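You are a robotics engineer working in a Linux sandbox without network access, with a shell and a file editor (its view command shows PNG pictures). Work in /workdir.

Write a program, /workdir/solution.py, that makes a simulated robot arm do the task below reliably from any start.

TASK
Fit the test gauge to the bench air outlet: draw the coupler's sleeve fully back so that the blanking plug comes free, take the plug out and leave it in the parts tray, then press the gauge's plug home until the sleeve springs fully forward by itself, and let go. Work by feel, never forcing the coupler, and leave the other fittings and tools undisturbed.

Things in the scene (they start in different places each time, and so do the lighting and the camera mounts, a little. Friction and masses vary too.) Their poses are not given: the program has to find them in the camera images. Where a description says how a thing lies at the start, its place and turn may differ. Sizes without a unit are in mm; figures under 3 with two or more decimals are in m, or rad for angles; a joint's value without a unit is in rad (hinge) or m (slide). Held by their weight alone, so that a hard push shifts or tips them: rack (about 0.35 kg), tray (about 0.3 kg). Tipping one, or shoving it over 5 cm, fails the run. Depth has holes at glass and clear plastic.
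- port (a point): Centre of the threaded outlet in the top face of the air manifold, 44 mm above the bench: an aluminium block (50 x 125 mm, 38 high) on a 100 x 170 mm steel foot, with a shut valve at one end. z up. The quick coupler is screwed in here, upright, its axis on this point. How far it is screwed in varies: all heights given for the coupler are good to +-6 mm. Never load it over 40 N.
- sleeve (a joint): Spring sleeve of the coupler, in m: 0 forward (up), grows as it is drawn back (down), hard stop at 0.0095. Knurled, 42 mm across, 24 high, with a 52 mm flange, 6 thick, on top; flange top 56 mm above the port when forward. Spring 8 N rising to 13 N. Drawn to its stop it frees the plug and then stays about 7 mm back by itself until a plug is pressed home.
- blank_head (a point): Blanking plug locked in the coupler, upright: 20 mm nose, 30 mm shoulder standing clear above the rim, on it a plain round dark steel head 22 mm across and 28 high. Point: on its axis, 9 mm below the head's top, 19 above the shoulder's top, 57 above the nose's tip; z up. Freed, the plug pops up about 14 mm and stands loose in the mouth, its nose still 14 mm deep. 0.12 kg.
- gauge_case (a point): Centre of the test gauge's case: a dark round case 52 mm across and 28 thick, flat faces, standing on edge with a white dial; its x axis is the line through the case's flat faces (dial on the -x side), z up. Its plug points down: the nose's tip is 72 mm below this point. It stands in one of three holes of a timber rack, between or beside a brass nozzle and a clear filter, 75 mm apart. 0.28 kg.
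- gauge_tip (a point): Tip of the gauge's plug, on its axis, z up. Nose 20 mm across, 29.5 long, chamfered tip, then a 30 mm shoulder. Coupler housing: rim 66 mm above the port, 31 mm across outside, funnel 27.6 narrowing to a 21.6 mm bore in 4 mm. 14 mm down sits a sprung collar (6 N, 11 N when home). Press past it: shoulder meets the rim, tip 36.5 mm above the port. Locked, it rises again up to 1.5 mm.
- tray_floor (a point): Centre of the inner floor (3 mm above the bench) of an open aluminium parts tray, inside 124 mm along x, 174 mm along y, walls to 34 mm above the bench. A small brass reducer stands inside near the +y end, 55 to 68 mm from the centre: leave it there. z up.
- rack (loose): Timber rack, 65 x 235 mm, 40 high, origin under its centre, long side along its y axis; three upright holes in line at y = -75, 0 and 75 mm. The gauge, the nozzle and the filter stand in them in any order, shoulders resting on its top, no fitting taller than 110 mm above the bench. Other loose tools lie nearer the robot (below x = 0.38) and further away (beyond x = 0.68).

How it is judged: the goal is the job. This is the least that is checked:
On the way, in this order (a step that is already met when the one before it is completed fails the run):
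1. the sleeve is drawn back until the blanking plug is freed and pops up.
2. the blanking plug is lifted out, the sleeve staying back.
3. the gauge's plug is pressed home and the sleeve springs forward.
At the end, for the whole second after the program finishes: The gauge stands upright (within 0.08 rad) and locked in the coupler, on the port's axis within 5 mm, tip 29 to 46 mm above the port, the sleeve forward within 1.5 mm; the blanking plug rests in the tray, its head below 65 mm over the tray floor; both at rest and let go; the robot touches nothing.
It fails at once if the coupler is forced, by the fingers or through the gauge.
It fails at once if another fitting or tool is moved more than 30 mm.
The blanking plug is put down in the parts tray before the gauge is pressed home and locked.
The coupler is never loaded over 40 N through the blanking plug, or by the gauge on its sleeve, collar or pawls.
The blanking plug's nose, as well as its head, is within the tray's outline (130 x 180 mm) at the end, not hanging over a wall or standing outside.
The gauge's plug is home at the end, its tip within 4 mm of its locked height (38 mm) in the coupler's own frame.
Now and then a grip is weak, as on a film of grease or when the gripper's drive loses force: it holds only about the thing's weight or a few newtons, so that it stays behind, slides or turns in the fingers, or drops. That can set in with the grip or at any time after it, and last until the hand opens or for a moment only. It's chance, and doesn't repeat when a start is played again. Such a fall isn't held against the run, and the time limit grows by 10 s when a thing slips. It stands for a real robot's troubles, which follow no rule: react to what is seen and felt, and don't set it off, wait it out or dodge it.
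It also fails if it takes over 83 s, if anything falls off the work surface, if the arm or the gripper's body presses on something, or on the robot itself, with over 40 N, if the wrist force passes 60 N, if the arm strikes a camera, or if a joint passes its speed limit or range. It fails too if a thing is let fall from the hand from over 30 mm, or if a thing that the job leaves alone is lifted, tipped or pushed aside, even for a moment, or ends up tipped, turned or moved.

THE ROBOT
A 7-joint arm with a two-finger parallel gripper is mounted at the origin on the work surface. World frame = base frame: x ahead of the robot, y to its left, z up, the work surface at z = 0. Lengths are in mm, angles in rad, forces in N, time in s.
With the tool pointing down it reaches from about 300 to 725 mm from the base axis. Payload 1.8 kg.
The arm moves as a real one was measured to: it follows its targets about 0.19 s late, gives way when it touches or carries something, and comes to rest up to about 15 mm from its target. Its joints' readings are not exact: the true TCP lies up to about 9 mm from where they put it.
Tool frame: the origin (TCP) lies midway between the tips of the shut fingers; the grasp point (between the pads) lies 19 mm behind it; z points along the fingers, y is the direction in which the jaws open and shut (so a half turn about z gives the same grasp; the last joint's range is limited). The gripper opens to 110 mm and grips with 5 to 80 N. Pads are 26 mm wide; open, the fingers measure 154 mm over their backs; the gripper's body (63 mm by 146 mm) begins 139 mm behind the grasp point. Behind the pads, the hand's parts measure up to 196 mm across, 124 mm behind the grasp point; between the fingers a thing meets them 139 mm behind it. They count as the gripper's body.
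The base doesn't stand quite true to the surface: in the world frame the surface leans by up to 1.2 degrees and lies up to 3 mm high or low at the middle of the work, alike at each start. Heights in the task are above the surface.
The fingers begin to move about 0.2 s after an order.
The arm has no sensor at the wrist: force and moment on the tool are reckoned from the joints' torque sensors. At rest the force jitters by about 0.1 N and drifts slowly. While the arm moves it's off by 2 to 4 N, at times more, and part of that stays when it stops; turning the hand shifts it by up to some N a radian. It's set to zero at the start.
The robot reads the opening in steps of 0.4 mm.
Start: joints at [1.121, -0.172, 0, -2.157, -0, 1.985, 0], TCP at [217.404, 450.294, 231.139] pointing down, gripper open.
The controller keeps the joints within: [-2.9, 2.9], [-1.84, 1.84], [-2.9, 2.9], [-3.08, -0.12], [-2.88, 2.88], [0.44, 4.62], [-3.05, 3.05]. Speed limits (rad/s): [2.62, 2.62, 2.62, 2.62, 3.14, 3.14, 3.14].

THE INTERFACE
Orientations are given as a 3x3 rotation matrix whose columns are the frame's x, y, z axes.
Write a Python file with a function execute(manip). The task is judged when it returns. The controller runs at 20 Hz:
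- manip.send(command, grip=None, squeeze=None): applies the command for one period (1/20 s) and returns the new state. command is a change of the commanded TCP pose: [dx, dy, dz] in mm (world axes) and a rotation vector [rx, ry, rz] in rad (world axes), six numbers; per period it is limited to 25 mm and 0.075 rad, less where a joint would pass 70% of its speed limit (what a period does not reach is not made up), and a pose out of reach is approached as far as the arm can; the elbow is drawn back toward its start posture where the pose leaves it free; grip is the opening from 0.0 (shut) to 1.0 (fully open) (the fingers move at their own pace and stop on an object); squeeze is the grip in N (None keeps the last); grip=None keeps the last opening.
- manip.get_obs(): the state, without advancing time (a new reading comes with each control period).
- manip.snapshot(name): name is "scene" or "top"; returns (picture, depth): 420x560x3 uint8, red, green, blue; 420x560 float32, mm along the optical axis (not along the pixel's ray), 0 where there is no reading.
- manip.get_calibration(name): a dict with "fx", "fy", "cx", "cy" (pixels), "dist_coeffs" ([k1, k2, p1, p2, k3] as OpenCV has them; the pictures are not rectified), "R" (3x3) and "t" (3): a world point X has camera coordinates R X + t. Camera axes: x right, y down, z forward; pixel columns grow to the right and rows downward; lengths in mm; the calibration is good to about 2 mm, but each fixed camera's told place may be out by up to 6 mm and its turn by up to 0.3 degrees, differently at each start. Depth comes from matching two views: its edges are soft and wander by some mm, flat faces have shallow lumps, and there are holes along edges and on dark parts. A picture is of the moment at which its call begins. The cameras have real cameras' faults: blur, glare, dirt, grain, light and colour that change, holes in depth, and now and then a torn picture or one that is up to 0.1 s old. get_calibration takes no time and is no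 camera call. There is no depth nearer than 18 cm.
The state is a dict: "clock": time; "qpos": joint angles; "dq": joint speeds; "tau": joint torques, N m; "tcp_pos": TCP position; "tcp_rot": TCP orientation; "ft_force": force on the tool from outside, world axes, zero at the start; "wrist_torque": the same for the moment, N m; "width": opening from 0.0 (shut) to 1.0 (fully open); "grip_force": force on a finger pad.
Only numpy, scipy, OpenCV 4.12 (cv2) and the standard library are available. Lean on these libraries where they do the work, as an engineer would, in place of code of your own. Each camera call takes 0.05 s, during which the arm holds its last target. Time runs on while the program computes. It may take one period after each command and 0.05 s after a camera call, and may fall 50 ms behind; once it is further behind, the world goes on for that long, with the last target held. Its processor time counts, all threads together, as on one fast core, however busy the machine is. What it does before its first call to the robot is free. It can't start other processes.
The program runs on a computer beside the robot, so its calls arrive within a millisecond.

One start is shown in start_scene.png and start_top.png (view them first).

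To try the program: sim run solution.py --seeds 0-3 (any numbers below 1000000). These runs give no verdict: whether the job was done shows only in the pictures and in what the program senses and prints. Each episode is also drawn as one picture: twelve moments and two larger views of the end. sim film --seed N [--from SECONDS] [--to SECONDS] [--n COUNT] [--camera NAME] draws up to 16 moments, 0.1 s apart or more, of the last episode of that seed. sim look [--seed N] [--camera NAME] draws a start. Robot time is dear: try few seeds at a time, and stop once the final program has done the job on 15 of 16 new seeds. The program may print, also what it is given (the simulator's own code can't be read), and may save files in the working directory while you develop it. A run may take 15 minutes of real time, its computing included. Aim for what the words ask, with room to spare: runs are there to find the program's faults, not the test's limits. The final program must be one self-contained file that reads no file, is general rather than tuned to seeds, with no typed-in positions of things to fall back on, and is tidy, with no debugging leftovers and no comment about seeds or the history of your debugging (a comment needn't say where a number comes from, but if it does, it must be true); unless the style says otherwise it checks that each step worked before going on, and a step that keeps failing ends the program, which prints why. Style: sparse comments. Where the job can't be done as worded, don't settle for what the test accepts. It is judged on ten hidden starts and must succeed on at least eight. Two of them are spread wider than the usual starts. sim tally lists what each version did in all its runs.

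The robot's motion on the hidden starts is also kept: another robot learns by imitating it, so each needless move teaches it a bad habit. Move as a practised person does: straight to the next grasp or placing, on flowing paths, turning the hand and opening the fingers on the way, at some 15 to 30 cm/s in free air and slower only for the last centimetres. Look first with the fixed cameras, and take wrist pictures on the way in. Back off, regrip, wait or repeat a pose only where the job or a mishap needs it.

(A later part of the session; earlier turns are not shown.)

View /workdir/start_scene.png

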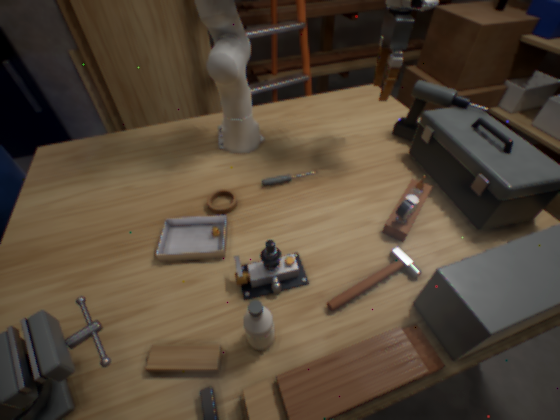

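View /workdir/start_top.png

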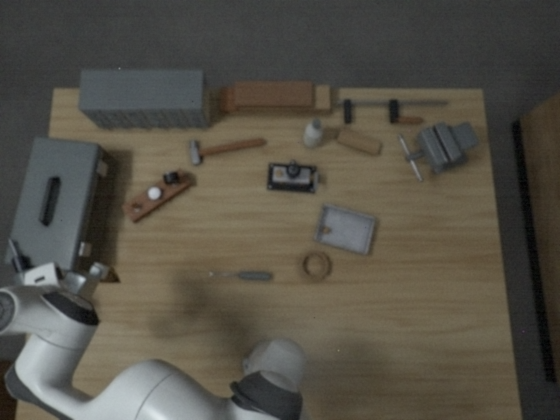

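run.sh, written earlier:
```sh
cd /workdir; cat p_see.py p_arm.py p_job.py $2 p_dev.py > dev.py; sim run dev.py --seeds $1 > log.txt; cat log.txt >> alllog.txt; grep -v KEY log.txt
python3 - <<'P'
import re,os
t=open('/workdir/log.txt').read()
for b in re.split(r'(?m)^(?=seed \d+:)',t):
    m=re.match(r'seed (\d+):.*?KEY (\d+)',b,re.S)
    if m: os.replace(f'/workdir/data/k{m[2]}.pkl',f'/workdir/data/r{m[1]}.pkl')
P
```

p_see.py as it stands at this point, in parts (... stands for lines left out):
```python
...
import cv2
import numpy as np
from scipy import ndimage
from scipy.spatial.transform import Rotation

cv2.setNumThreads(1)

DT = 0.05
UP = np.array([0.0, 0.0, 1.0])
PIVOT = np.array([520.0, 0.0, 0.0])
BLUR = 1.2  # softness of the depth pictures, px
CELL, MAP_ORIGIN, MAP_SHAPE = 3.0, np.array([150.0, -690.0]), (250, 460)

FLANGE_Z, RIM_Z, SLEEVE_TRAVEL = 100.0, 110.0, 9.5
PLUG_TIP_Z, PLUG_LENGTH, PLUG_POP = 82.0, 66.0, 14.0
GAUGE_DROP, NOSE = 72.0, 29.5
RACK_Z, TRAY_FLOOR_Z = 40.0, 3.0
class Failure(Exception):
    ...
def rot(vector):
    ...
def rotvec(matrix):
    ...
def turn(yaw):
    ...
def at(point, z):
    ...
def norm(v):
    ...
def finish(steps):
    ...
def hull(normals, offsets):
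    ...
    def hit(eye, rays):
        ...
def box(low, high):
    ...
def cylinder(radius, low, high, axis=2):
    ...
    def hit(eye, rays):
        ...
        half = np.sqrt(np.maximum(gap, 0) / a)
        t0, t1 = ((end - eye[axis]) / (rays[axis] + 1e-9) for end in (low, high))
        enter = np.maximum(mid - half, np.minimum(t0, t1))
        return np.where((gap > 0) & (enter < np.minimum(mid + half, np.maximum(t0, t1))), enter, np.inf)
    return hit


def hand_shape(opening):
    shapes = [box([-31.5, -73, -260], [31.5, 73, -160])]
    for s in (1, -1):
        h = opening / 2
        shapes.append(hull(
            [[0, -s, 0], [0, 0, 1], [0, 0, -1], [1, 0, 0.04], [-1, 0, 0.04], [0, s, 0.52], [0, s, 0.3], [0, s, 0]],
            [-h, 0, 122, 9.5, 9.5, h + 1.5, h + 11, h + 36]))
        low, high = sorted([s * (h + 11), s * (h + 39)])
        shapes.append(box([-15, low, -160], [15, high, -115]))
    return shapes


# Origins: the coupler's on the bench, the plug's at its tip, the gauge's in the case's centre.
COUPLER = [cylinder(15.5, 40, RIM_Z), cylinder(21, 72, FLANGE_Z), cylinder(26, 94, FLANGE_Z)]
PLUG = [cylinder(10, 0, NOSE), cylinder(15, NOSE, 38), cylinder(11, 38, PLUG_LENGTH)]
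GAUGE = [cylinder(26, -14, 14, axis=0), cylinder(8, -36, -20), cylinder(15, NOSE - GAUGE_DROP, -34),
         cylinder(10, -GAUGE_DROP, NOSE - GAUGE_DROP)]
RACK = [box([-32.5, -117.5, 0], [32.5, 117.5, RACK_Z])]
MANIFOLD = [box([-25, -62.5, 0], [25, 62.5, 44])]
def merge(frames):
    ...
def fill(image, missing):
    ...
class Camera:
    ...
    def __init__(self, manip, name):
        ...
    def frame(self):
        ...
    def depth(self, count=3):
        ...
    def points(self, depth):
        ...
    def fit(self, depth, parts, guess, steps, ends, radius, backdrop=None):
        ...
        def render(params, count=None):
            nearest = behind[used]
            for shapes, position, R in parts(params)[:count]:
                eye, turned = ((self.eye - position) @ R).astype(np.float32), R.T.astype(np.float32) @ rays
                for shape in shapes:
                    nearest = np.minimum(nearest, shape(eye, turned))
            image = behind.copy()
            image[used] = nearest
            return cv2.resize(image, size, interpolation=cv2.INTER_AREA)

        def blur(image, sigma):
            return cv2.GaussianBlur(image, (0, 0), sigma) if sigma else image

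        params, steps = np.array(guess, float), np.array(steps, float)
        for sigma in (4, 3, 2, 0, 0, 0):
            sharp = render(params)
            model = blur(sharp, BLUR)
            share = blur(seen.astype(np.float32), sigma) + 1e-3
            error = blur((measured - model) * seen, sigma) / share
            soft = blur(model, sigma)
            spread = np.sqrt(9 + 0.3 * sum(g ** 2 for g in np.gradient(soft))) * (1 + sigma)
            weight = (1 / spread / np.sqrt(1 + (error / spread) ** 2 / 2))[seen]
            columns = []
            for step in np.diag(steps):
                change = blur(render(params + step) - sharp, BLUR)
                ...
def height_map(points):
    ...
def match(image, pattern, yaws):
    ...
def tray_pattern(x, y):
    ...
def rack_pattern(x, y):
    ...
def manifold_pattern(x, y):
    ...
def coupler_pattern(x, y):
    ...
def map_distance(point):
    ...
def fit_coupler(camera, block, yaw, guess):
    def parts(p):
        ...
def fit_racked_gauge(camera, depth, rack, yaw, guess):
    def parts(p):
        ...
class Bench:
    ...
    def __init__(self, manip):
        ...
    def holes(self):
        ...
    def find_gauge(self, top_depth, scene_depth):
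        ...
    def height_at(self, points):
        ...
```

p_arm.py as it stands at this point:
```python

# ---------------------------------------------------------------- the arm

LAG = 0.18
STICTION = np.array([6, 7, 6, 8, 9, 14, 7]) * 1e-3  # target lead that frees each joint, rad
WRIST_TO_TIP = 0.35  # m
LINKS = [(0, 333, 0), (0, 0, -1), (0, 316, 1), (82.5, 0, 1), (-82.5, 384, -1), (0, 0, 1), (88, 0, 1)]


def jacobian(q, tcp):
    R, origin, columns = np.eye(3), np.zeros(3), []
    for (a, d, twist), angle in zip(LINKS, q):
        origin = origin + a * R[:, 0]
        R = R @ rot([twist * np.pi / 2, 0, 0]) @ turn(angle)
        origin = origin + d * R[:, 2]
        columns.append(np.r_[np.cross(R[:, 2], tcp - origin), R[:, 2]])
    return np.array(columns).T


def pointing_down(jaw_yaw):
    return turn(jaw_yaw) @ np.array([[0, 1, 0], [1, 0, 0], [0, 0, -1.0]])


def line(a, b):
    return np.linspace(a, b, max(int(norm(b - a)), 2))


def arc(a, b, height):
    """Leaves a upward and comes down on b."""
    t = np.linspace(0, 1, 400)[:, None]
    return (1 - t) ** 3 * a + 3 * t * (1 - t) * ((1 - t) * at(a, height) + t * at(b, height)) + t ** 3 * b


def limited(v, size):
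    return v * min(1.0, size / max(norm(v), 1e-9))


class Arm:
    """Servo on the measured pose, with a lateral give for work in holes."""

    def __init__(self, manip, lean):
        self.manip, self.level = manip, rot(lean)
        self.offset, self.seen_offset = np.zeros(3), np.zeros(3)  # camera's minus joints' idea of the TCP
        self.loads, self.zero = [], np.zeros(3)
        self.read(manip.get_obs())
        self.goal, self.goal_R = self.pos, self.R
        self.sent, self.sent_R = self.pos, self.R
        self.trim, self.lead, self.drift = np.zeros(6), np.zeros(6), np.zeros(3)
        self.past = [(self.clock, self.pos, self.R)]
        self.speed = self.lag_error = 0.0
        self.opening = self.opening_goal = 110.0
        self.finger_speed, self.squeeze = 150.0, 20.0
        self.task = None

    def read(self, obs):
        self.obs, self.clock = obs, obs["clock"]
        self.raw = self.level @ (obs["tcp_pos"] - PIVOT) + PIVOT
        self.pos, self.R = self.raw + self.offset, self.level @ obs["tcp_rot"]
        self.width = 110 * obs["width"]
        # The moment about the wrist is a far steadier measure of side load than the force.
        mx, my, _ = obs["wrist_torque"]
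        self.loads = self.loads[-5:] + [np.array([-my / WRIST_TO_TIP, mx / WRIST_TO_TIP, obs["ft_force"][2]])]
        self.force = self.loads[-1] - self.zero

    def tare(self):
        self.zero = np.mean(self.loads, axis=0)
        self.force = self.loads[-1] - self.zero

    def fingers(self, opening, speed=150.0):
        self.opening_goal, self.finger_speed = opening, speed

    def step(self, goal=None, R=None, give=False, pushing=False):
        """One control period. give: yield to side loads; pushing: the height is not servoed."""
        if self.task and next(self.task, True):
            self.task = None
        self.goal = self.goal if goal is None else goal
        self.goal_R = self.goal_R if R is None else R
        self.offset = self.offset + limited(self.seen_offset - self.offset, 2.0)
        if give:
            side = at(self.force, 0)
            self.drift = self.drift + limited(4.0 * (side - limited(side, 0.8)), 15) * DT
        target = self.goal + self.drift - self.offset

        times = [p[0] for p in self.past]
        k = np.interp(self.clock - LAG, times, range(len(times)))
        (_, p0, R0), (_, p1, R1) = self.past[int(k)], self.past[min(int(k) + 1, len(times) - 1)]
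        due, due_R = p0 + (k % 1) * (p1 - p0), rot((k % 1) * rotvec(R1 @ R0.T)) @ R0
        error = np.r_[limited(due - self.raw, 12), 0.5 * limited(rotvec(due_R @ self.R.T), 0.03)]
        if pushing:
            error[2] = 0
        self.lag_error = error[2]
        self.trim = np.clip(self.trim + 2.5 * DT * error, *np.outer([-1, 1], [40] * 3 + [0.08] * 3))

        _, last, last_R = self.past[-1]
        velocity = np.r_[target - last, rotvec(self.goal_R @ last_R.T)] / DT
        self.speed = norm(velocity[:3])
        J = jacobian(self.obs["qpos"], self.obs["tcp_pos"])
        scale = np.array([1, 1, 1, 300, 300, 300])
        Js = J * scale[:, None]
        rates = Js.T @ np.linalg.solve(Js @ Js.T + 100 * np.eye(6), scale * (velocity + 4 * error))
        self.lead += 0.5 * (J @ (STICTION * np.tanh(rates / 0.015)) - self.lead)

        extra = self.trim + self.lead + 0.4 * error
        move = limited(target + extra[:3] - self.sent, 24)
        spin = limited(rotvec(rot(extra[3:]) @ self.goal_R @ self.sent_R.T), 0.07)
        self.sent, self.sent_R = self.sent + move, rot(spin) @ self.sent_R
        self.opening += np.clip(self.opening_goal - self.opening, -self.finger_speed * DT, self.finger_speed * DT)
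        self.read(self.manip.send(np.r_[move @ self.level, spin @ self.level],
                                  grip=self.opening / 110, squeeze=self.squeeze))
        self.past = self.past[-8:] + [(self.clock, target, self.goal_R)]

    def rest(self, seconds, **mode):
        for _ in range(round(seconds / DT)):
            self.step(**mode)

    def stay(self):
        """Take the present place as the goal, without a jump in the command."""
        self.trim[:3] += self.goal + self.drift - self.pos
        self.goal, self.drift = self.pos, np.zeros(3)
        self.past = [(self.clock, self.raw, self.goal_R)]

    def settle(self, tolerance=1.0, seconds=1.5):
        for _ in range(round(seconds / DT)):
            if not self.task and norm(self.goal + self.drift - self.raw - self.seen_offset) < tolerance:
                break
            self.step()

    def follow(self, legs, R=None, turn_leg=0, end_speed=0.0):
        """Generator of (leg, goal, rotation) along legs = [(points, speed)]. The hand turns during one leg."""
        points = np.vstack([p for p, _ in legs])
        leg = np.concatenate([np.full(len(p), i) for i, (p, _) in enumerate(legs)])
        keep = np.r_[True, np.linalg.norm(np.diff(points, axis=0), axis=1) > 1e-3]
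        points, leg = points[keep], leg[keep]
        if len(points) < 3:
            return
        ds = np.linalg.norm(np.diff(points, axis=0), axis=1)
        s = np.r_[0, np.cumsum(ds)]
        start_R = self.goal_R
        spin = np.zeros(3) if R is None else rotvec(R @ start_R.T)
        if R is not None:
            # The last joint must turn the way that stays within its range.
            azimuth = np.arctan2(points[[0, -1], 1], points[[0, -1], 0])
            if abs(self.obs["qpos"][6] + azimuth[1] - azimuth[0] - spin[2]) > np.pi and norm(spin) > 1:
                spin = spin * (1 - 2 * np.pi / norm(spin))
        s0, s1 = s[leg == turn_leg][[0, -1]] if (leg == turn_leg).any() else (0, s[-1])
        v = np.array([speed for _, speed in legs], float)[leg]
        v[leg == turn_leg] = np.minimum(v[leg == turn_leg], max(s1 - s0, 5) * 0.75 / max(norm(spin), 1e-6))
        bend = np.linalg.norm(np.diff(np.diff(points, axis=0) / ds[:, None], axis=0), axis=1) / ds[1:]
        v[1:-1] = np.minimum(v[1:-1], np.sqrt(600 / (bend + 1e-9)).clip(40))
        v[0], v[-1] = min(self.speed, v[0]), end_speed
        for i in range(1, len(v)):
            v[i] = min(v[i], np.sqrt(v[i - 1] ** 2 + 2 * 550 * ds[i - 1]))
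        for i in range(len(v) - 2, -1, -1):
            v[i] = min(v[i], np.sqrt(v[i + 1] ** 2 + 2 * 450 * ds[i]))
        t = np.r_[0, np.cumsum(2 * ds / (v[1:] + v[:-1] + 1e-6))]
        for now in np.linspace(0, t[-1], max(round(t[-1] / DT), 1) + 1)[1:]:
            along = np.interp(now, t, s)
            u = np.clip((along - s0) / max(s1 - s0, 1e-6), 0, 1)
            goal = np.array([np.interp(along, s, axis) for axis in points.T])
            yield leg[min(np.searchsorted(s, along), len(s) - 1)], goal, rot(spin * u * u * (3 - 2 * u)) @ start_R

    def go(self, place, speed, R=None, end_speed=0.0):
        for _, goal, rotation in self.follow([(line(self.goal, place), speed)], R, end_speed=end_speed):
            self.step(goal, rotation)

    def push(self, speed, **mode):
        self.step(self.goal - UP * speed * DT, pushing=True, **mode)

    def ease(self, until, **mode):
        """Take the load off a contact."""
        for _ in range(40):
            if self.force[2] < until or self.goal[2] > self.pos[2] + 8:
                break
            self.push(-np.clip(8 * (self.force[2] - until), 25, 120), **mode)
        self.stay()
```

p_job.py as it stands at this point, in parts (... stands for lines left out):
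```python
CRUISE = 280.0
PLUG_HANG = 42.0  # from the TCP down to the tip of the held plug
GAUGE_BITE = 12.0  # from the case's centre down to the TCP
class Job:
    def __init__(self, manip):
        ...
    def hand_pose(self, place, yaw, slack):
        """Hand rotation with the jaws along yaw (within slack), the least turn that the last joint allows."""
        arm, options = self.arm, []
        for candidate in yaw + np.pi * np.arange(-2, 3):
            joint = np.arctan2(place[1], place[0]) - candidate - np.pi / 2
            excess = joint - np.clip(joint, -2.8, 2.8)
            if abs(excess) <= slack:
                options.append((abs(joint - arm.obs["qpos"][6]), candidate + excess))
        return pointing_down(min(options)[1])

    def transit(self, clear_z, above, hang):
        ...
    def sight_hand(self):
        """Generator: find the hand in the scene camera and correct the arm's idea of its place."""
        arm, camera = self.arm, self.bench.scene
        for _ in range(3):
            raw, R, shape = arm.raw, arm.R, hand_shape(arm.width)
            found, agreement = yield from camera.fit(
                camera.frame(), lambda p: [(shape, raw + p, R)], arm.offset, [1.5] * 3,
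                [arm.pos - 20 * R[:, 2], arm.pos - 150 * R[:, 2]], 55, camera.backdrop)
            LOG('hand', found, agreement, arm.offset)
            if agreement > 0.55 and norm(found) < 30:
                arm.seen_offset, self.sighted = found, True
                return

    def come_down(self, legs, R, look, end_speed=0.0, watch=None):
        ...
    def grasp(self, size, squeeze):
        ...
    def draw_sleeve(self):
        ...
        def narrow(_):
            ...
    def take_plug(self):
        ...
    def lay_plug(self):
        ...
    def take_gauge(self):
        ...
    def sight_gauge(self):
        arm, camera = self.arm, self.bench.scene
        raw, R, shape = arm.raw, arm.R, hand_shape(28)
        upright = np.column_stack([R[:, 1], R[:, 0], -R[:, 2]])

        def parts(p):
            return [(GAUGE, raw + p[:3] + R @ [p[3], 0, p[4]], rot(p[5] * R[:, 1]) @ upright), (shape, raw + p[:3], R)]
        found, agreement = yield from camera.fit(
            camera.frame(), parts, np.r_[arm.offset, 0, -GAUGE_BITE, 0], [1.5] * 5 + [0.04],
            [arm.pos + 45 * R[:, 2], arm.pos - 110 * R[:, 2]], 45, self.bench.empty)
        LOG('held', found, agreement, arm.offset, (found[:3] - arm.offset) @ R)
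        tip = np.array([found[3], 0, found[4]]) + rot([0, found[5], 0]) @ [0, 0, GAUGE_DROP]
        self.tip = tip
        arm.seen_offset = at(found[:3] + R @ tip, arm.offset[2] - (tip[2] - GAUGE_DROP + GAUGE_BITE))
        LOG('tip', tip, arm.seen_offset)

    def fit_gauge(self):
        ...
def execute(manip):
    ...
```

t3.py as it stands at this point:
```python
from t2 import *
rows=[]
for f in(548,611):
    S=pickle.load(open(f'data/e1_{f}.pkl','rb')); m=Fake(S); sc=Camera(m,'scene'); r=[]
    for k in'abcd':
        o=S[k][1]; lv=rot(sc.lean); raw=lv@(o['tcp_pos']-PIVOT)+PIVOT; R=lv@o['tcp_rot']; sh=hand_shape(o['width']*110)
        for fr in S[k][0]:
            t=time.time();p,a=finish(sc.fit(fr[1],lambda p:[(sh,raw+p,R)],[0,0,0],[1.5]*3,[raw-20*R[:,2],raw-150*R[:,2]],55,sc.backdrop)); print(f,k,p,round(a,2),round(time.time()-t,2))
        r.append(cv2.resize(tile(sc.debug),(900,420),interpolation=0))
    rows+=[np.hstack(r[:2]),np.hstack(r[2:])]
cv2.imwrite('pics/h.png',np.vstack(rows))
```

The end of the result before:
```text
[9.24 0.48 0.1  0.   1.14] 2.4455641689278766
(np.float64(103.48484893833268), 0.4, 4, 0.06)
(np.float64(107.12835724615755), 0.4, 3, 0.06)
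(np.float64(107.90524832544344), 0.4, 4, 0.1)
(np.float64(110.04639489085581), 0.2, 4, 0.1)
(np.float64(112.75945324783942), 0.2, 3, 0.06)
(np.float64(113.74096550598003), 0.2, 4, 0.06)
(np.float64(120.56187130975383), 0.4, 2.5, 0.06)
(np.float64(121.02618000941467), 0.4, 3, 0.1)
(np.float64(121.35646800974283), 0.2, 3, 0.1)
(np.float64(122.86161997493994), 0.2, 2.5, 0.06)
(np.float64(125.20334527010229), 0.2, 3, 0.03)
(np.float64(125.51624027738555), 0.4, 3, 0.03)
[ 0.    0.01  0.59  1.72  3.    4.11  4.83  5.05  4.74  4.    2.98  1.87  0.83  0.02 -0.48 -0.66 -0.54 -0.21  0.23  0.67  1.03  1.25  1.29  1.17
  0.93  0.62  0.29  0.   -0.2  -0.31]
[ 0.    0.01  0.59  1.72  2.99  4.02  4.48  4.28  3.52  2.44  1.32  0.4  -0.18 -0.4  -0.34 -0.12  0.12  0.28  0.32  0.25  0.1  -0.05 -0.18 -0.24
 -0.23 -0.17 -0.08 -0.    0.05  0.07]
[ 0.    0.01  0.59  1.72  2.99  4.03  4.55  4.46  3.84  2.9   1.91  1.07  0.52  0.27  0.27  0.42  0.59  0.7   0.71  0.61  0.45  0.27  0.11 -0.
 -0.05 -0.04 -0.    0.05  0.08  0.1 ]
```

```bash
cd /workdir; python3 - <<'E'
s=open('p_see.py').read()
a=s.index("def hand_shape"); b=s.index("# Origins")
s=s[:a]+'''def hand_shape(opening):
    shapes, h = [box([-25, -73, -230], [25, 73, -160.5])], opening / 2
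    for s in (1, -1):
        shapes.append(hull(
            [[0, -s, 0], [0, 0, 1], [0, 0, -1], [1, 0, 0.014], [-1, 0, 0.014], [0, s, 0.57], [0, s, 0.38], [0, s, 0]],
            [-h, -1, 123.5, 11, 11, h + 2, h + 6.5, h + 38.5]))
        low, high = sorted([s * (h + 11.5), s * (h + 42)])
        shapes.append(box([-14.5, low, -147.5], [14.5, high, -119]))
    return shapes


'''+s[b:]
s=s.replace("BLUR = 1.2  # softness of the depth pictures, px","BLUR = 1.15  # softness of the depth pictures (in disparity), px")
s=s.replace("            return cv2.resize(image, size, interpolation=cv2.INTER_AREA)","            return 1 / cv2.resize(1 / image, size, interpolation=cv2.INTER_AREA)")
s=s.replace("model = blur(sharp, BLUR)","model = 1 / blur(1 / sharp, BLUR)").replace("change = blur(render(params + step) - sharp, BLUR)","change = 1 / blur(1 / render(params + step), BLUR) - model")
open('p_see.py','w').write(s)
s=open('p_arm.py').read()
s=s.replace('''        rates = Js.T @ np.linalg.solve(Js @ Js.T + 100 * np.eye(6), scale * (velocity + 4 * error))
''','''        inverse = Js.T @ np.linalg.inv(Js @ Js.T + 100 * np.eye(6))
        elbow = self.obs["dq"] - inverse @ Js @ self.obs["dq"]
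        rates = inverse @ (scale * (velocity + 3 * error)) + 2 * elbow
''').replace("2.5 * DT * error","3 * DT * error").replace("extra = self.trim + self.lead + 0.4 * error","extra = self.trim + self.lead + 0.3 * error + 0.05 * (error - self.error) / DT\n        self.error = error")
s=s.replace("        self.lag_error = error[2]\n","").replace("self.speed = self.lag_error = 0.0","self.speed, self.error, self.twist = 0.0, np.zeros(6), 0.0").replace("[6, 7, 6, 8, 9, 14, 7]","[4, 7, 4, 8, 9, 14, 7]")
open('p_arm.py','w').write(s)
s=open('p_job.py').read()
s=s.replace("lambda p: [(shape, raw + p, R)], arm.offset, [1.5] * 3,","lambda p: [(shape, raw + p[:3], turn(p[3]) @ R)], np.r_[arm.offset, arm.twist], [1.5] * 3 + [0.02],")
s=s.replace("norm(found) < 30:\n                arm.seen_offset, self.sighted = found, True","norm(found) < 30:\n                arm.seen_offset, arm.twist, self.sighted = found[:3], found[3], True")
s=s.replace("raw, R, shape = arm.raw, arm.R, hand_shape(28)","raw, R, shape = arm.raw, turn(arm.twist) @ arm.R, hand_shape(arm.width)")
s=s.replace("pointing_down(min(options)[1])","pointing_down(min(options)[1] - arm.twist)")
open('p_job.py','w').write(s)
E
sed -i 's/\[(sh,raw+p,R)\],\[0,0,0\],\[1.5\]\*3/[(sh,raw+p[:3],turn(p[3])@R)],[0,0,0,0],[1.5]*3+[.02]/' t3.py; python3 t3.py;  bash run.sh 2; python3 pl.py 2
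```

View /workdir/pics/p.png

```text
548 a [ 5.3   2.94 -4.98  0.08] 0.79 0.12
548 a [ 5.02  3.31 -4.85  0.08] 0.78 0.1
548 a [ 4.94  3.77 -4.91  0.08] 0.77 0.1
548 b [ 2.17  5.33 -5.05  0.07] 0.84 0.1
548 b [ 2.49  5.67 -5.9   0.08] 0.81 0.1
548 b [ 2.81  5.48 -5.28  0.07] 0.83 0.1
548 c [ 3.53  4.65 -6.77  0.05] 0.86 0.1
548 c [ 3.65  4.84 -6.26  0.04] 0.87 0.09
548 c [ 3.53  4.94 -7.99  0.04] 0.85 0.1
548 d [ 4.48  4.23 -3.76  0.07] 0.85 0.11
548 d [ 4.26  4.67 -3.85  0.06] 0.85 0.11
548 d [ 4.19  4.87 -3.84  0.06] 0.83 0.11
611 a [ 0.2  10.47 -2.53 -0.04] 0.75 0.08
611 a [ 0.2  11.15 -2.47 -0.05] 0.69 0.07
611 a [ 0.07 10.04 -2.46 -0.03] 0.77 0.08
611 b [-2.71  7.29 -5.63  0.04] 0.81 0.08
611 b [-3.01  6.83 -6.54  0.04] 0.8 0.07
611 b [-2.84  7.37 -7.    0.03] 0.8 0.07
611 c [ -3.14   7.51 -11.65   0.04] 0.75 0.07
611 c [ -3.23   7.18 -12.73   0.04] 0.73 0.07
611 c [ -3.02   7.8  -12.81   0.07] 0.74 0.07
611 d [ 2.16  5.93 -2.39  0.01] 0.88 0.07
611 d [ 0.06  7.92 -2.08 -0.01] 0.84 0.07
611 d [-0.6   6.17 -2.37  0.02] 0.88 0.09
seed 2: ran (26.68 s, 0.18 s of it while the program computed)
  peaks (forces smoothed over 0.04 s; joint_speed as a share of its limit): {'wrist_N': 23.48, 'joint_speed': 0.25}
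  printed:
    0.68 gauge [618.46 265.38  -0.49] [611.8  265.21  -0.64] 0.94
    3.83 hand [-2.83  5.9   0.57  0.06] 0.82 [0. 0. 0.]
    4.48 near [-1.19 -1.4  23.14] 57.86
    5.83 sleeve 3.32 -7.35 [-6.05 -2.18 22.05] [-0.14  0.16 -7.35]
    6.18 eased [ 1.75  0.92 -4.42] [-1.12 -0.79  1.38]
    8.03 grasp 19.04 24.77 [599.39 -12.   138.13] [ 0.12 -0.03  0.  ] [-0.21  0.11 -1.07]
    8.03 felt [ -0.29  -0.2  -41.97]
    11.33 tray [ 0.29 -0.27 -0.68] [-0.66  0.39  7.83] 18.67
    15.38 hand [-5.67  5.81 -4.82  0.06] 0.71 [-2.83  5.9  -3.58]
    16.93 at gauge [1.99 0.68 0.32]
    17.78 grasp 25.76 49.96 [611.98 265.29  70.43] [0. 0. 0.] [ 0.34  0.29 -0.8 ]
    20.73 held [ -3.24   6.53  -6.13   1.   -12.57   0.01] 0.66 [-2.83  5.9  -3.58] [ 0.48 -0.55  2.56]
    20.73 tip [ 1.63  0.   59.43] [-3.85  7.89 -3.01]
    21.33 over rim [-0.09  1.25 15.78]
    23.48 home [ -0.27  -0.63 -26.11] [-2.66 -0.28 20.21] [-0.9  -0.33 26.1 ]
    23.88 eased [ -0.18  -0.74 -23.74] [ 2.36 -0.47 -0.99]
seed 2 drawn, picture: /workdir/pics/film_18_2.png
1 run
```

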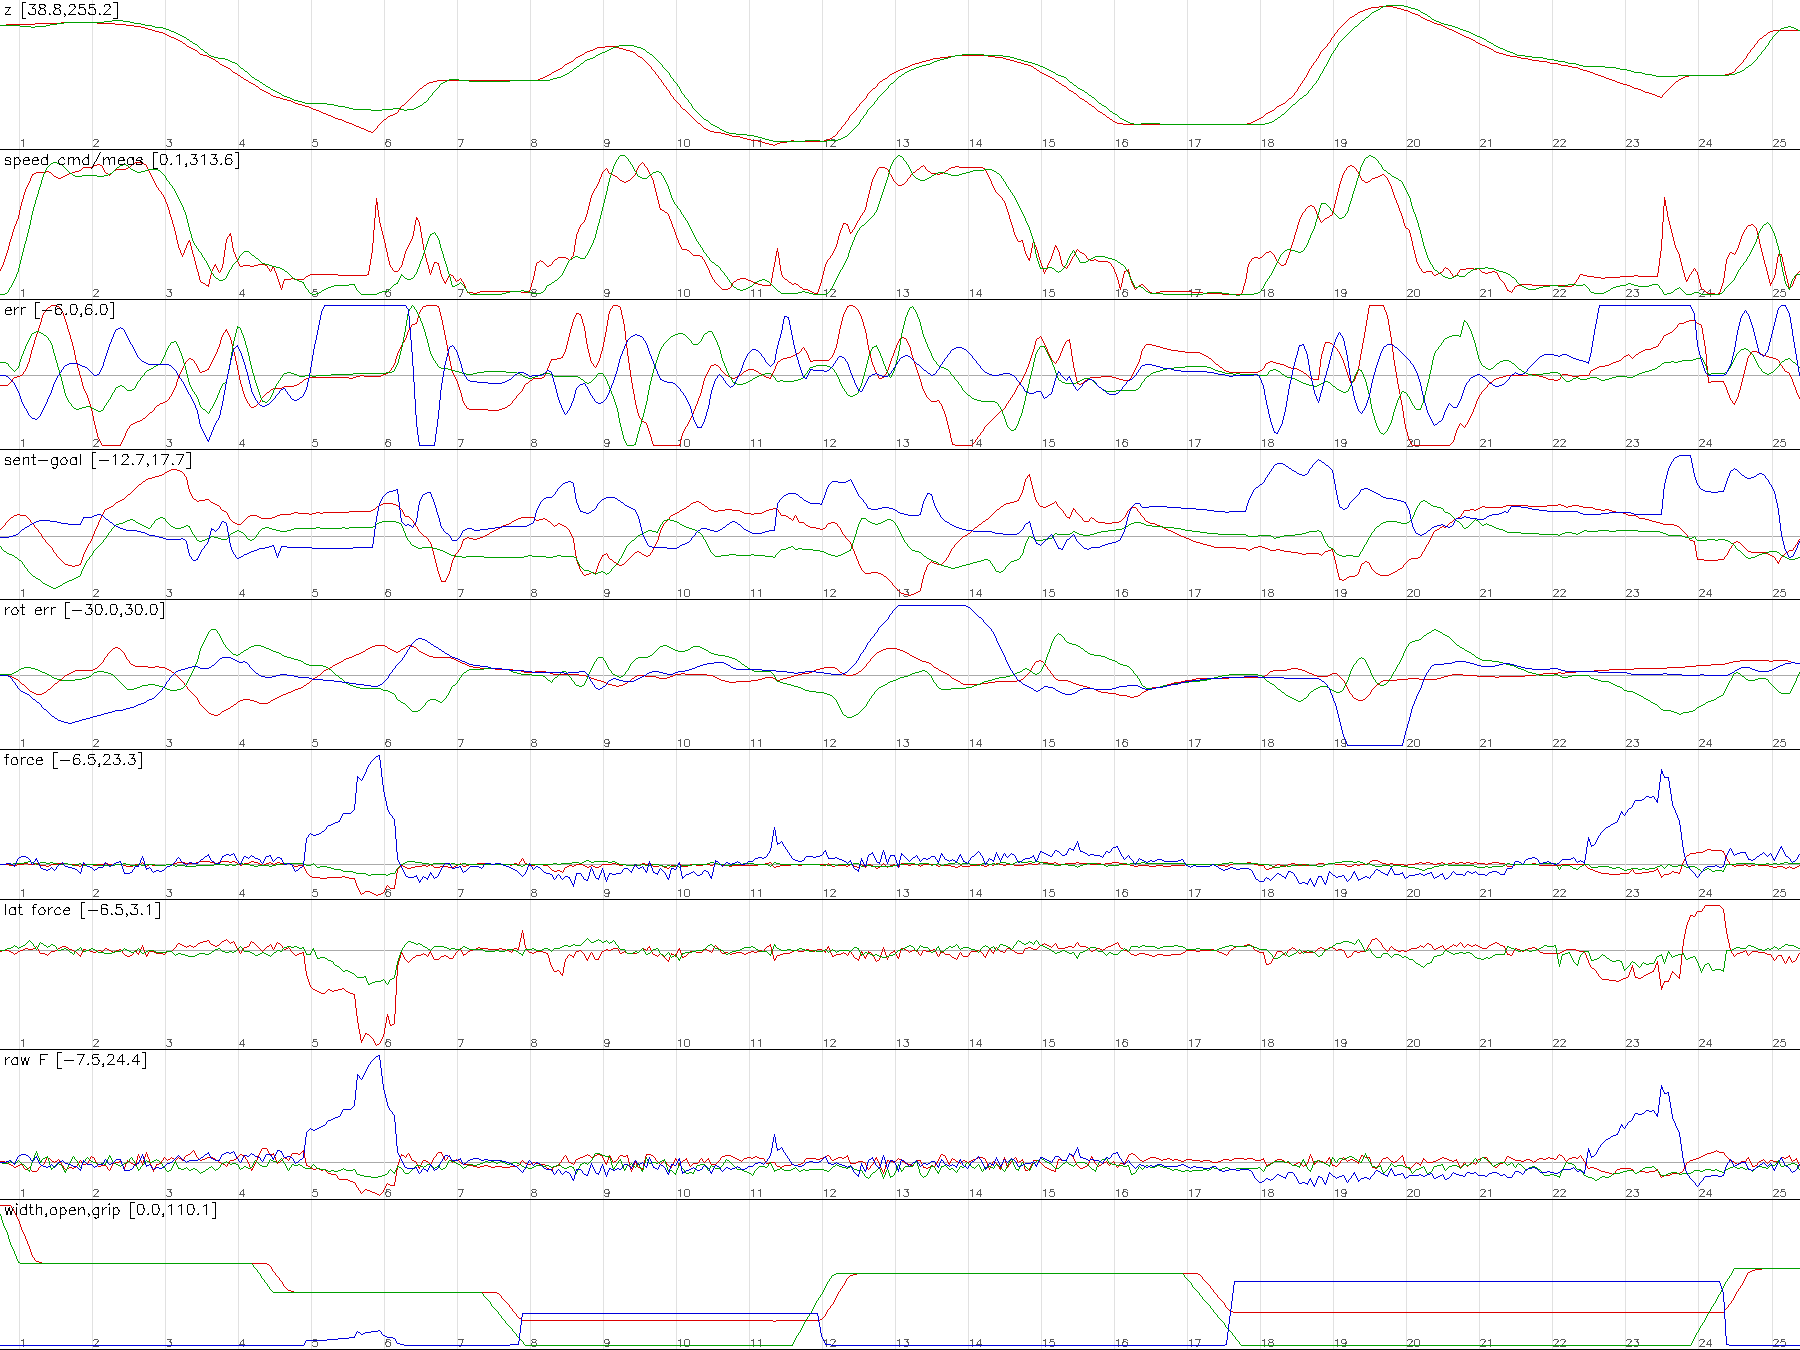

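View /workdir/pics/film_18_2.png

```bash
cd /workdir; cat > tr.py <<'E'
import sys,pickle,numpy as np
np.set_printoptions(precision=1,suppress=True,linewidth=200,floatmode='fixed',sign=' ')
L=pickle.load(open(f'data/r{sys.argv[1]}.pkl','rb'))['L']
for o in [o for o in L if float(sys.argv[2])<o['clock']<float(sys.argv[3])][::int(sys.argv[4]) if len(sys.argv)>4 else 1]:
    print('%.2f'%o['clock'],o['pos'],o['goal']-o['pos'],o['sent']-o['pos'],o['force'],'%.1f %.1f'%(o['width']*110,o['grip_force']))
E
python3 tr.py 2 4.7 6.9; python3 tr.py 2 21.8 24.6
```

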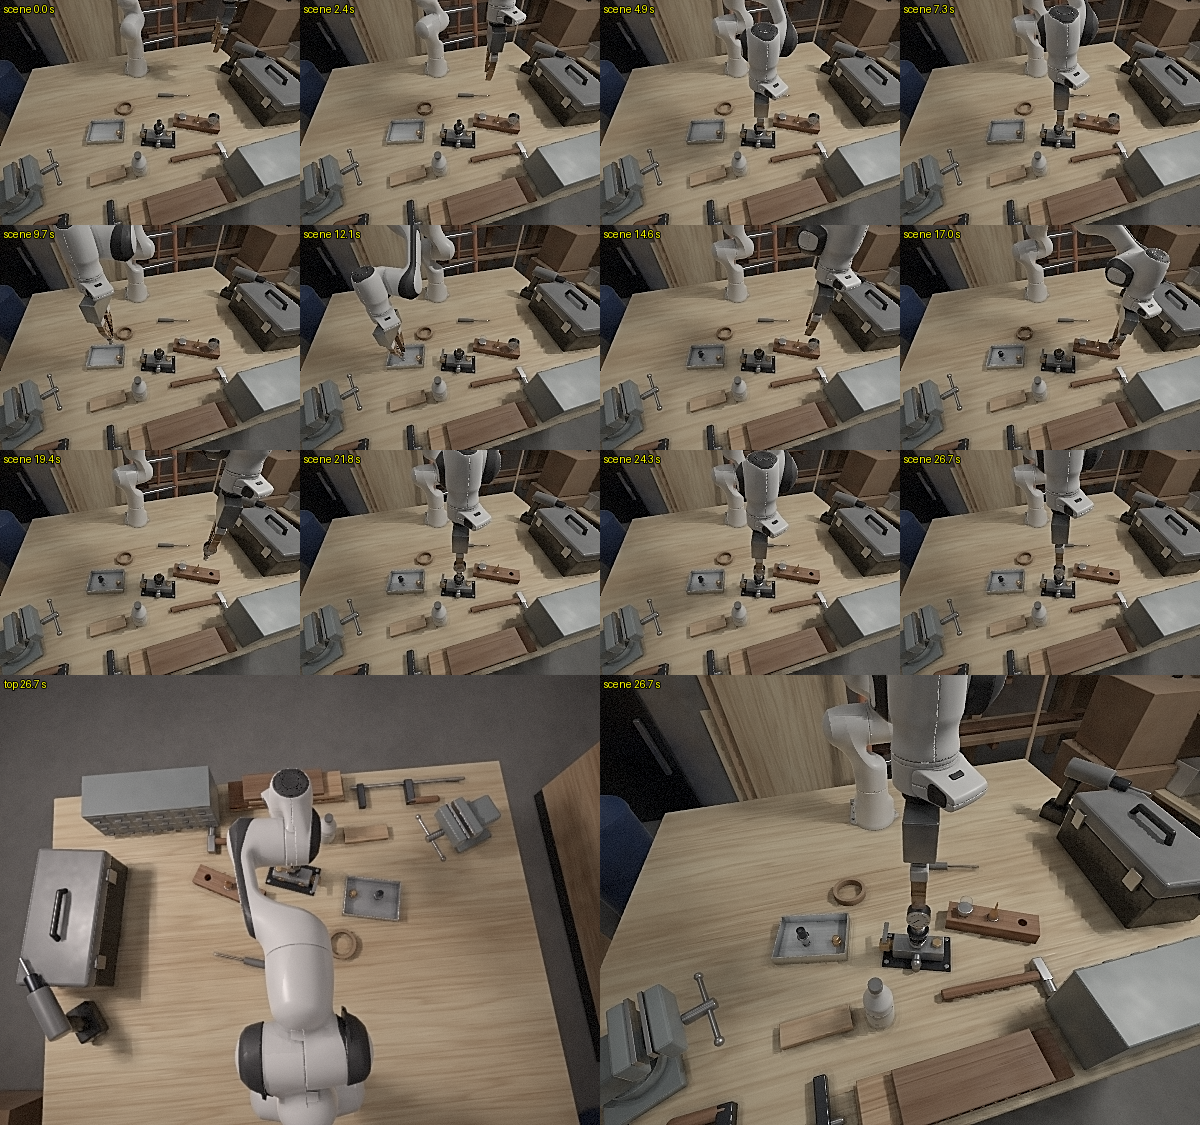

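```text
4.73 [598.7 -11.6 109.6] [ 1.0 -0.1 -4.2] [ 6.0  1.3 -6.5] [-0.1  0.2 -0.2] 41.8 0.0
4.78 [598.8 -11.7 107.8] [ 0.9 -0.0 -4.1] [ 6.0  1.6 -6.5] [-0.4  0.3 -1.6] 41.1 0.0
4.83 [599.0 -11.8 106.2] [ 0.7  0.1 -4.3] [ 5.8  1.8 -6.7] [-0.2  0.2 -0.7] 41.1 0.0
4.88 [599.2 -11.9 104.7] [ 0.5  0.1 -4.6] [ 5.5  1.9 -7.0] [-0.2  0.2 -0.1] 41.1 0.0
4.93 [599.4 -11.8 103.5] [ 0.3  0.1 -5.1] [ 5.3  1.8 -7.5] [-1.7 -0.3  5.6] 41.1 3.8
4.98 [599.5 -11.8 103.3] [ 0.2  0.1 -7.1] [ 5.1  1.7 -9.6] [-2.5 -0.3  6.5] 41.1 3.4
5.03 [599.4 -11.9 103.2] [ 0.2  0.1 -9.3] [  5.3   1.9 -11.9] [-2.6  0.2  6.1] 41.1 3.6
5.08 [599.5 -11.8 103.1] [  0.2   0.0 -11.4] [  5.4   1.9 -14.0] [-2.8 -0.5  6.4] 41.1 3.7
5.13 [599.5 -11.8 102.8] [  0.2   0.0 -13.4] [  5.3   1.7 -16.0] [-2.9 -0.5  6.9] 41.1 3.8
5.18 [599.5 -11.8 102.4] [  0.2   0.0 -15.2] [  5.3   1.8 -17.8] [-2.9 -0.5  7.3] 41.1 3.9
5.23 [599.5 -11.8 101.6] [  0.2   0.0 -16.7] [  5.4   1.9 -19.3] [-2.7 -0.7  8.3] 41.1 4.1
5.28 [599.5 -11.7 100.7] [  0.2  -0.0 -18.0] [  5.4   1.8 -20.6] [-2.8 -0.8  8.5] 41.1 4.3
5.33 [599.4 -11.7  99.6] [  0.2  -0.0 -19.2] [  5.5   1.8 -21.8] [-2.7 -1.0  9.0] 41.1 4.6
5.38 [599.4 -11.7  98.6] [  0.2  -0.0 -20.4] [  5.5   1.8 -23.0] [-2.6 -1.1  9.3] 41.1 4.8
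5.43 [599.4 -11.7  97.5] [  0.2  -0.1 -21.6] [  5.6   1.8 -24.2] [-2.6 -1.4 10.9] 41.1 5.1
5.48 [599.4 -11.7  96.5] [  0.3  -0.1 -22.9] [  5.6   1.8 -25.4] [-2.8 -1.4 10.8] 41.1 5.3
5.53 [599.4 -11.7  95.4] [  0.3  -0.1 -24.0] [  5.6   1.8 -26.5] [-2.9 -1.5 10.8] 41.1 5.5
5.58 [599.4 -11.7  94.2] [  0.3  -0.1 -25.0] [  5.7   1.8 -27.5] [-3.0 -1.7 11.7] 41.1 5.8
5.63 [599.5 -11.6  93.0] [  0.2  -0.1 -26.1] [  5.6   1.8 -28.5] [-4.8 -1.8 18.7] 41.1 10.3
5.68 [599.6 -11.6  93.1] [  0.1  -0.1 -28.4] [  5.5   1.8 -30.8] [-6.3 -1.9 17.8] 41.1 8.6
5.73 [599.6 -11.6  93.0] [  0.1  -0.1 -30.6] [  5.5   1.8 -32.9] [-5.7 -1.8 19.3] 41.1 9.6
5.78 [599.5 -11.6  92.9] [  0.1  -0.2 -32.7] [  5.7   1.7 -35.1] [-5.8 -2.3 21.0] 41.1 10.2
5.83 [599.5 -11.6  92.8] [  0.1  -0.2 -34.9] [  5.7   1.7 -37.3] [-6.1 -2.2 22.1] 41.1 10.5
5.88 [599.6 -11.6  92.7] [  0.1  -0.2 -28.8] [  6.5   2.5 -24.9] [-6.5 -2.1 22.9] 41.1 11.0
5.93 [599.6 -11.6  92.7] [  0.1  -0.2 -22.8] [  7.0   2.8 -15.7] [-6.4 -2.1 23.3] 41.1 11.5
5.98 [599.7 -11.6  93.2] [ -0.1  -0.1 -17.3] [ 7.0  3.0 -8.6] [-5.9 -2.0 15.9] 41.1 7.6
6.03 [599.8 -11.5  93.5] [ -0.2  -0.2 -12.8] [ 6.9  3.0 -3.3] [-4.4 -2.3 11.9] 41.1 5.8
6.08 [600.1 -11.5  93.8] [ -0.4  -0.2 -10.0] [ 6.8  3.0 -0.1] [-5.1 -2.0 10.7] 41.1 5.7
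6.13 [600.6 -11.4  94.6] [-0.9 -0.4 -8.1] [ 6.2  2.8  2.0] [-5.0 -1.8  9.5] 41.1 5.1
6.18 [601.4 -10.8  95.7] [-1.7 -0.9 -7.0] [ 5.0  2.1  3.2] [-1.1 -0.8  1.4] 41.1 0.9
6.23 [602.2  -9.5  94.3] [-0.9 -1.3  4.2] [ 5.0  1.2  7.5] [-0.2 -0.0 -0.5] 41.1 0.0
6.28 [602.7  -7.9  92.6] [-1.6 -3.1 10.0] [ 2.7 -2.7 12.5] [-0.7  0.4 -2.4] 41.1 0.0
6.33 [603.5  -6.3  93.0] [-2.6 -4.8 14.9] [ 1.7 -5.6 17.4] [-0.9  0.6 -2.7] 41.1 0.0
6.38 [604.6  -5.4  94.2] [-3.9 -5.8 19.5] [-0.6 -7.7 21.4] [-0.5  0.6 -2.7] 41.1 0.0
6.43 [605.6  -5.4  96.0] [-5.2 -6.0 23.4] [-3.0 -8.4 26.8] [-0.4  0.4 -2.4] 41.1 0.0
6.48 [606.4  -6.0  98.7] [-6.2 -5.5 26.4] [-5.0 -8.0 33.9] [-0.3  0.5 -3.7] 41.1 0.0
6.53 [606.7  -7.1 102.4] [-6.7 -4.5 27.4] [-6.5 -7.0 36.4] [-0.2  0.3 -2.5] 41.1 0.0
6.58 [606.7  -8.3 107.5] [-6.8 -3.3 25.9] [-7.3 -5.8 35.5] [-0.4  0.1 -3.2] 41.1 0.0
6.63 [606.5  -9.4 113.9] [-6.7 -2.3 22.2] [-8.1 -4.7 31.8] [-0.1  0.0 -1.6] 41.1 0.0
6.68 [606.3 -10.3 120.9] [-6.6 -1.4 16.5] [-11.0  -4.0  23.8] [-0.6  0.3 -3.1] 41.1 0.0
6.73 [605.8 -10.8 127.8] [-6.2 -0.9 10.3] [-13.9  -3.7  14.7] [-0.6  0.2 -2.4] 41.1 0.0
6.78 [604.7 -11.1 133.6] [-5.1 -0.6  4.6] [-14.8  -3.8   6.5] [-0.4  0.3 -0.9] 41.1 0.0
6.83 [602.9 -11.2 137.7] [-3.2 -0.5  0.5] [-13.0  -4.0   1.3] [-0.3  0.2  0.3] 41.1 0.0
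6.88 [601.1 -11.2 140.0] [-1.4 -0.5 -1.9] [-9.3 -4.4 -1.7] [-0.5  0.0  0.2] 41.1 0.0
21.83 [599.6 -11.7 173.4] [ 0.1 -0.0 -5.2] [ 6.7  0.4  0.5] [-0.2  0.1  0.3] 25.8 50.0
21.88 [599.4 -11.6 172.5] [ 0.2 -0.1 -5.3] [ 6.9  0.4  0.3] [-0.2  0.3  0.4] 25.8 50.0
21.93 [599.3 -11.6 171.5] [ 0.4 -0.2 -5.4] [ 7.1  0.3  0.2] [-0.2  0.3  0.6] 25.8 50.0
21.98 [599.2 -11.6 170.5] [ 0.4 -0.2 -5.3] [ 7.2  0.2  0.1] [-0.2  0.3  0.3] 25.8 50.0
22.03 [599.2 -11.5 169.4] [ 0.5 -0.2 -5.2] [ 7.3  0.1  0.2] [-0.2  0.3  0.1] 25.8 50.0
22.08 [599.3 -11.6 168.3] [ 0.3 -0.2 -5.2] [ 7.2  0.2  0.3] [-0.2 -1.1  0.4] 25.8 50.0
22.13 [599.7 -12.0 167.5] [-0.0  0.2 -5.3] [ 6.7  0.7  0.1] [-0.1 -0.3  1.1] 25.8 50.0
22.18 [599.7 -12.3 166.5] [-0.1  0.5 -5.4] [ 6.3  1.4  0.1] [ 0.1 -0.2  1.0] 25.8 50.0
22.23 [599.7 -12.3 165.4] [-0.0  0.5 -5.2] [ 6.6  1.3  0.3] [ 0.1 -0.2  1.0] 25.8 50.0
22.28 [599.5 -12.1 164.2] [ 0.1  0.3 -5.0] [ 6.9  0.9  0.5] [ 0.1 -0.8  1.6] 25.8 50.0
22.33 [599.5 -12.1 163.1] [ 0.1  0.3 -4.9] [ 7.0  0.7  0.6] [-0.0 -1.0  0.5] 25.8 50.0
22.38 [599.6 -12.2 162.0] [ 0.1  0.3 -5.8] [ 6.6  1.2 -0.7] [-0.1 -0.4  0.8] 25.8 50.0
22.43 [599.6 -12.2 160.9] [ 0.1  0.4 -6.7] [ 6.4  1.6 -1.9] [-0.1 -0.0  0.2] 25.8 50.0
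22.48 [599.6 -12.1 159.7] [ 0.0  0.3 -7.6] [ 6.4  1.4 -2.8] [-0.7 -0.1  5.9] 25.8 50.0
22.53 [600.0 -12.0 159.5] [-0.4  0.2 -9.3] [ 6.0  1.2 -4.6] [-1.1 -0.7  3.9] 25.8 50.0
22.58 [600.2 -12.1 159.5] [ -0.7   0.2 -11.4] [ 5.1  1.2 -6.6] [-1.4 -0.6  4.4] 25.8 50.0
22.63 [600.4 -12.2 159.5] [ -0.9   0.3 -13.3] [ 4.9  1.5 -8.5] [-1.8 -0.5  6.1] 25.8 50.0
22.68 [600.4 -12.3 159.4] [ -1.2   0.3 -15.2] [  4.6   1.7 -10.3] [-2.0 -0.3  7.1] 25.8 50.0
22.73 [600.4 -12.3 159.1] [ -1.4   0.2 -17.0] [  4.4   1.5 -11.9] [-2.0 -0.5  7.9] 25.8 50.0
22.78 [600.4 -12.2 158.6] [ -1.7   0.1 -18.5] [  4.0   1.3 -13.4] [-2.0 -0.7  8.3] 25.8 50.0
22.83 [600.4 -12.2 157.9] [ -1.9  -0.0 -19.7] [  3.6   1.1 -14.5] [-2.0 -0.8  8.8] 25.8 50.0
22.88 [600.3 -12.2 157.0] [ -2.1  -0.1 -20.8] [  3.2   1.1 -15.6] [-2.1 -0.7  9.1] 25.8 50.0
22.93 [600.3 -12.2 155.9] [ -2.3  -0.2 -21.7] [  2.8   1.1 -16.5] [-2.0 -0.8 11.3] 25.8 50.0
22.98 [600.3 -12.2 154.9] [ -2.5  -0.2 -22.8] [  2.4   1.0 -17.6] [-1.9 -1.3 10.4] 25.8 50.0
23.03 [600.1 -12.4 153.8] [ -2.7  -0.2 -23.6] [  2.0   1.1 -18.5] [-1.8 -1.1 11.7] 25.8 50.0
23.08 [599.6 -12.5 152.5] [ -2.3  -0.3 -24.3] [  2.1   1.1 -19.3] [-1.0 -0.8 12.3] 25.8 50.0
23.13 [599.6 -12.5 151.4] [ -2.4  -0.4 -25.3] [  2.2   1.0 -20.4] [-1.8 -0.9 13.7] 25.8 50.0
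23.18 [599.5 -12.5 150.4] [ -2.6  -0.5 -26.3] [  1.4   0.6 -21.4] [-1.9 -1.1 13.6] 25.8 50.0
23.23 [599.5 -12.5 149.4] [ -2.7  -0.6 -27.3] [  1.1   0.6 -22.4] [-1.8 -0.8 13.8] 25.8 50.0
23.28 [599.4 -12.5 148.5] [ -2.9  -0.7 -28.3] [  0.8   0.5 -23.4] [-1.6 -1.0 14.4] 25.8 50.0
23.33 [599.3 -12.5 147.4] [ -3.0  -0.8 -29.3] [  0.5   0.4 -24.5] [-1.5 -0.9 14.3] 25.8 50.0
23.38 [599.2 -12.5 146.4] [ -3.1  -0.9 -30.3] [  0.2   0.2 -25.5] [-1.4 -0.9 14.6] 25.8 50.0
23.43 [599.1 -12.5 145.1] [ -3.1  -1.0 -30.9] [ -0.1   0.0 -26.2] [-0.8 -0.4 13.2] 25.8 50.0
23.48 [599.4 -12.4 144.0] [ -3.4  -1.1 -31.9] [ -0.6  -0.2 -27.1] [-2.7 -0.3 20.2] 25.8 50.0
23.53 [599.6 -12.3 144.1] [ -4.0  -1.3 -25.9] [ -1.4  -0.7 -14.6] [-2.2 -0.9 18.4] 25.8 50.0
23.58 [599.6 -12.4 144.1] [ -4.3  -1.3 -19.9] [-1.7 -1.1 -5.3] [-2.1 -0.1 18.5] 25.8 50.0
23.63 [599.7 -12.4 144.3] [ -4.6  -1.3 -14.2] [-2.1 -1.1  2.1] [-1.4 -0.5 12.8] 25.8 50.0
23.68 [599.8 -12.4 144.6] [-4.9 -1.3 -9.4] [-2.5 -1.1  7.8] [-1.6 -0.3 11.2] 25.8 50.0
23.73 [599.9 -12.5 145.5] [-5.2 -1.3 -5.8] [-3.2 -1.2 11.8] [-1.9 -0.3  9.2] 25.8 50.0
23.78 [599.6 -12.5 146.3] [-5.1 -1.3 -2.9] [-4.0 -1.4 14.9] [ 0.6 -0.2  2.9] 25.8 50.0
23.83 [599.6 -12.5 146.4] [-5.0 -1.3 -1.7] [-4.5 -1.4 16.0] [ 1.7 -0.6  0.3] 25.8 50.0
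23.88 [599.5 -12.5 146.4] [-4.8 -1.4 -0.5] [-5.8 -1.9 17.2] [ 2.4 -0.5 -1.0] 25.8 50.0
23.93 [599.3 -12.5 146.4] [ 0.2 -0.0  0.0] [-0.9  0.0 13.3] [ 2.4 -0.4 -1.9] 25.8 50.0
23.98 [599.0 -12.4 146.5] [ 0.5 -0.1 -0.0] [-4.5 -0.9 11.3] [ 2.6 -0.8 -2.8] 25.8 50.0
24.03 [598.9 -12.3 146.4] [ 0.6 -0.2  0.0] [-4.3 -1.1 10.3] [ 2.7 -1.5 -1.6] 25.8 50.0
24.08 [598.9 -12.4 146.4] [ 0.6 -0.1  0.0] [-4.6 -1.0  9.9] [ 3.1 -1.0 -0.6] 25.8 50.0
24.13 [598.9 -12.4 146.4] [ 0.6 -0.1  0.1] [-4.7 -0.7  9.8] [ 3.1 -0.9 -0.5] 25.8 50.0
24.18 [598.9 -12.4 146.4] [ 0.6 -0.1  0.1] [-4.6 -0.9  9.7] [ 3.1 -1.4 -0.4] 25.8 50.0
24.23 [599.0 -12.4 146.4] [ 0.5 -0.1  0.1] [-4.6 -0.9  9.7] [ 3.1 -1.3 -0.2] 25.8 50.0
24.28 [599.0 -12.4 146.4] [ 0.5 -0.1  0.1] [-4.5 -0.8  9.8] [ 3.1 -1.3 -0.5] 25.8 50.0
24.33 [598.9 -12.4 146.4] [ 0.6 -0.1  0.0] [-4.3 -0.8  9.8] [ 2.8 -1.4 -0.3] 25.8 40.3
24.38 [598.3 -12.3 146.5] [ 1.2 -0.2  0.8] [-3.0 -1.0 12.4] [ 1.3 -0.0  2.0] 28.7 0.7
24.43 [597.4 -11.8 147.2] [ 2.1 -0.7  2.1] [-0.5 -1.9 16.3] [ 0.0 -0.0  3.3] 32.5 0.0
24.48 [597.0 -11.2 148.5] [ 2.5 -1.3  4.4] [ 1.2 -3.3 19.3] [-0.4  0.1  1.8] 37.3 0.0
24.53 [597.5 -10.6 150.5] [ 2.0 -1.9  7.5] [ 1.0 -4.7 21.9] [-0.2  0.2  2.3] 42.2 0.0
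24.58 [598.7 -10.3 153.1] [ 0.8 -2.2 11.4] [-0.9 -5.8 24.9] [-0.1  0.2  2.5] 47.0 0.0
```

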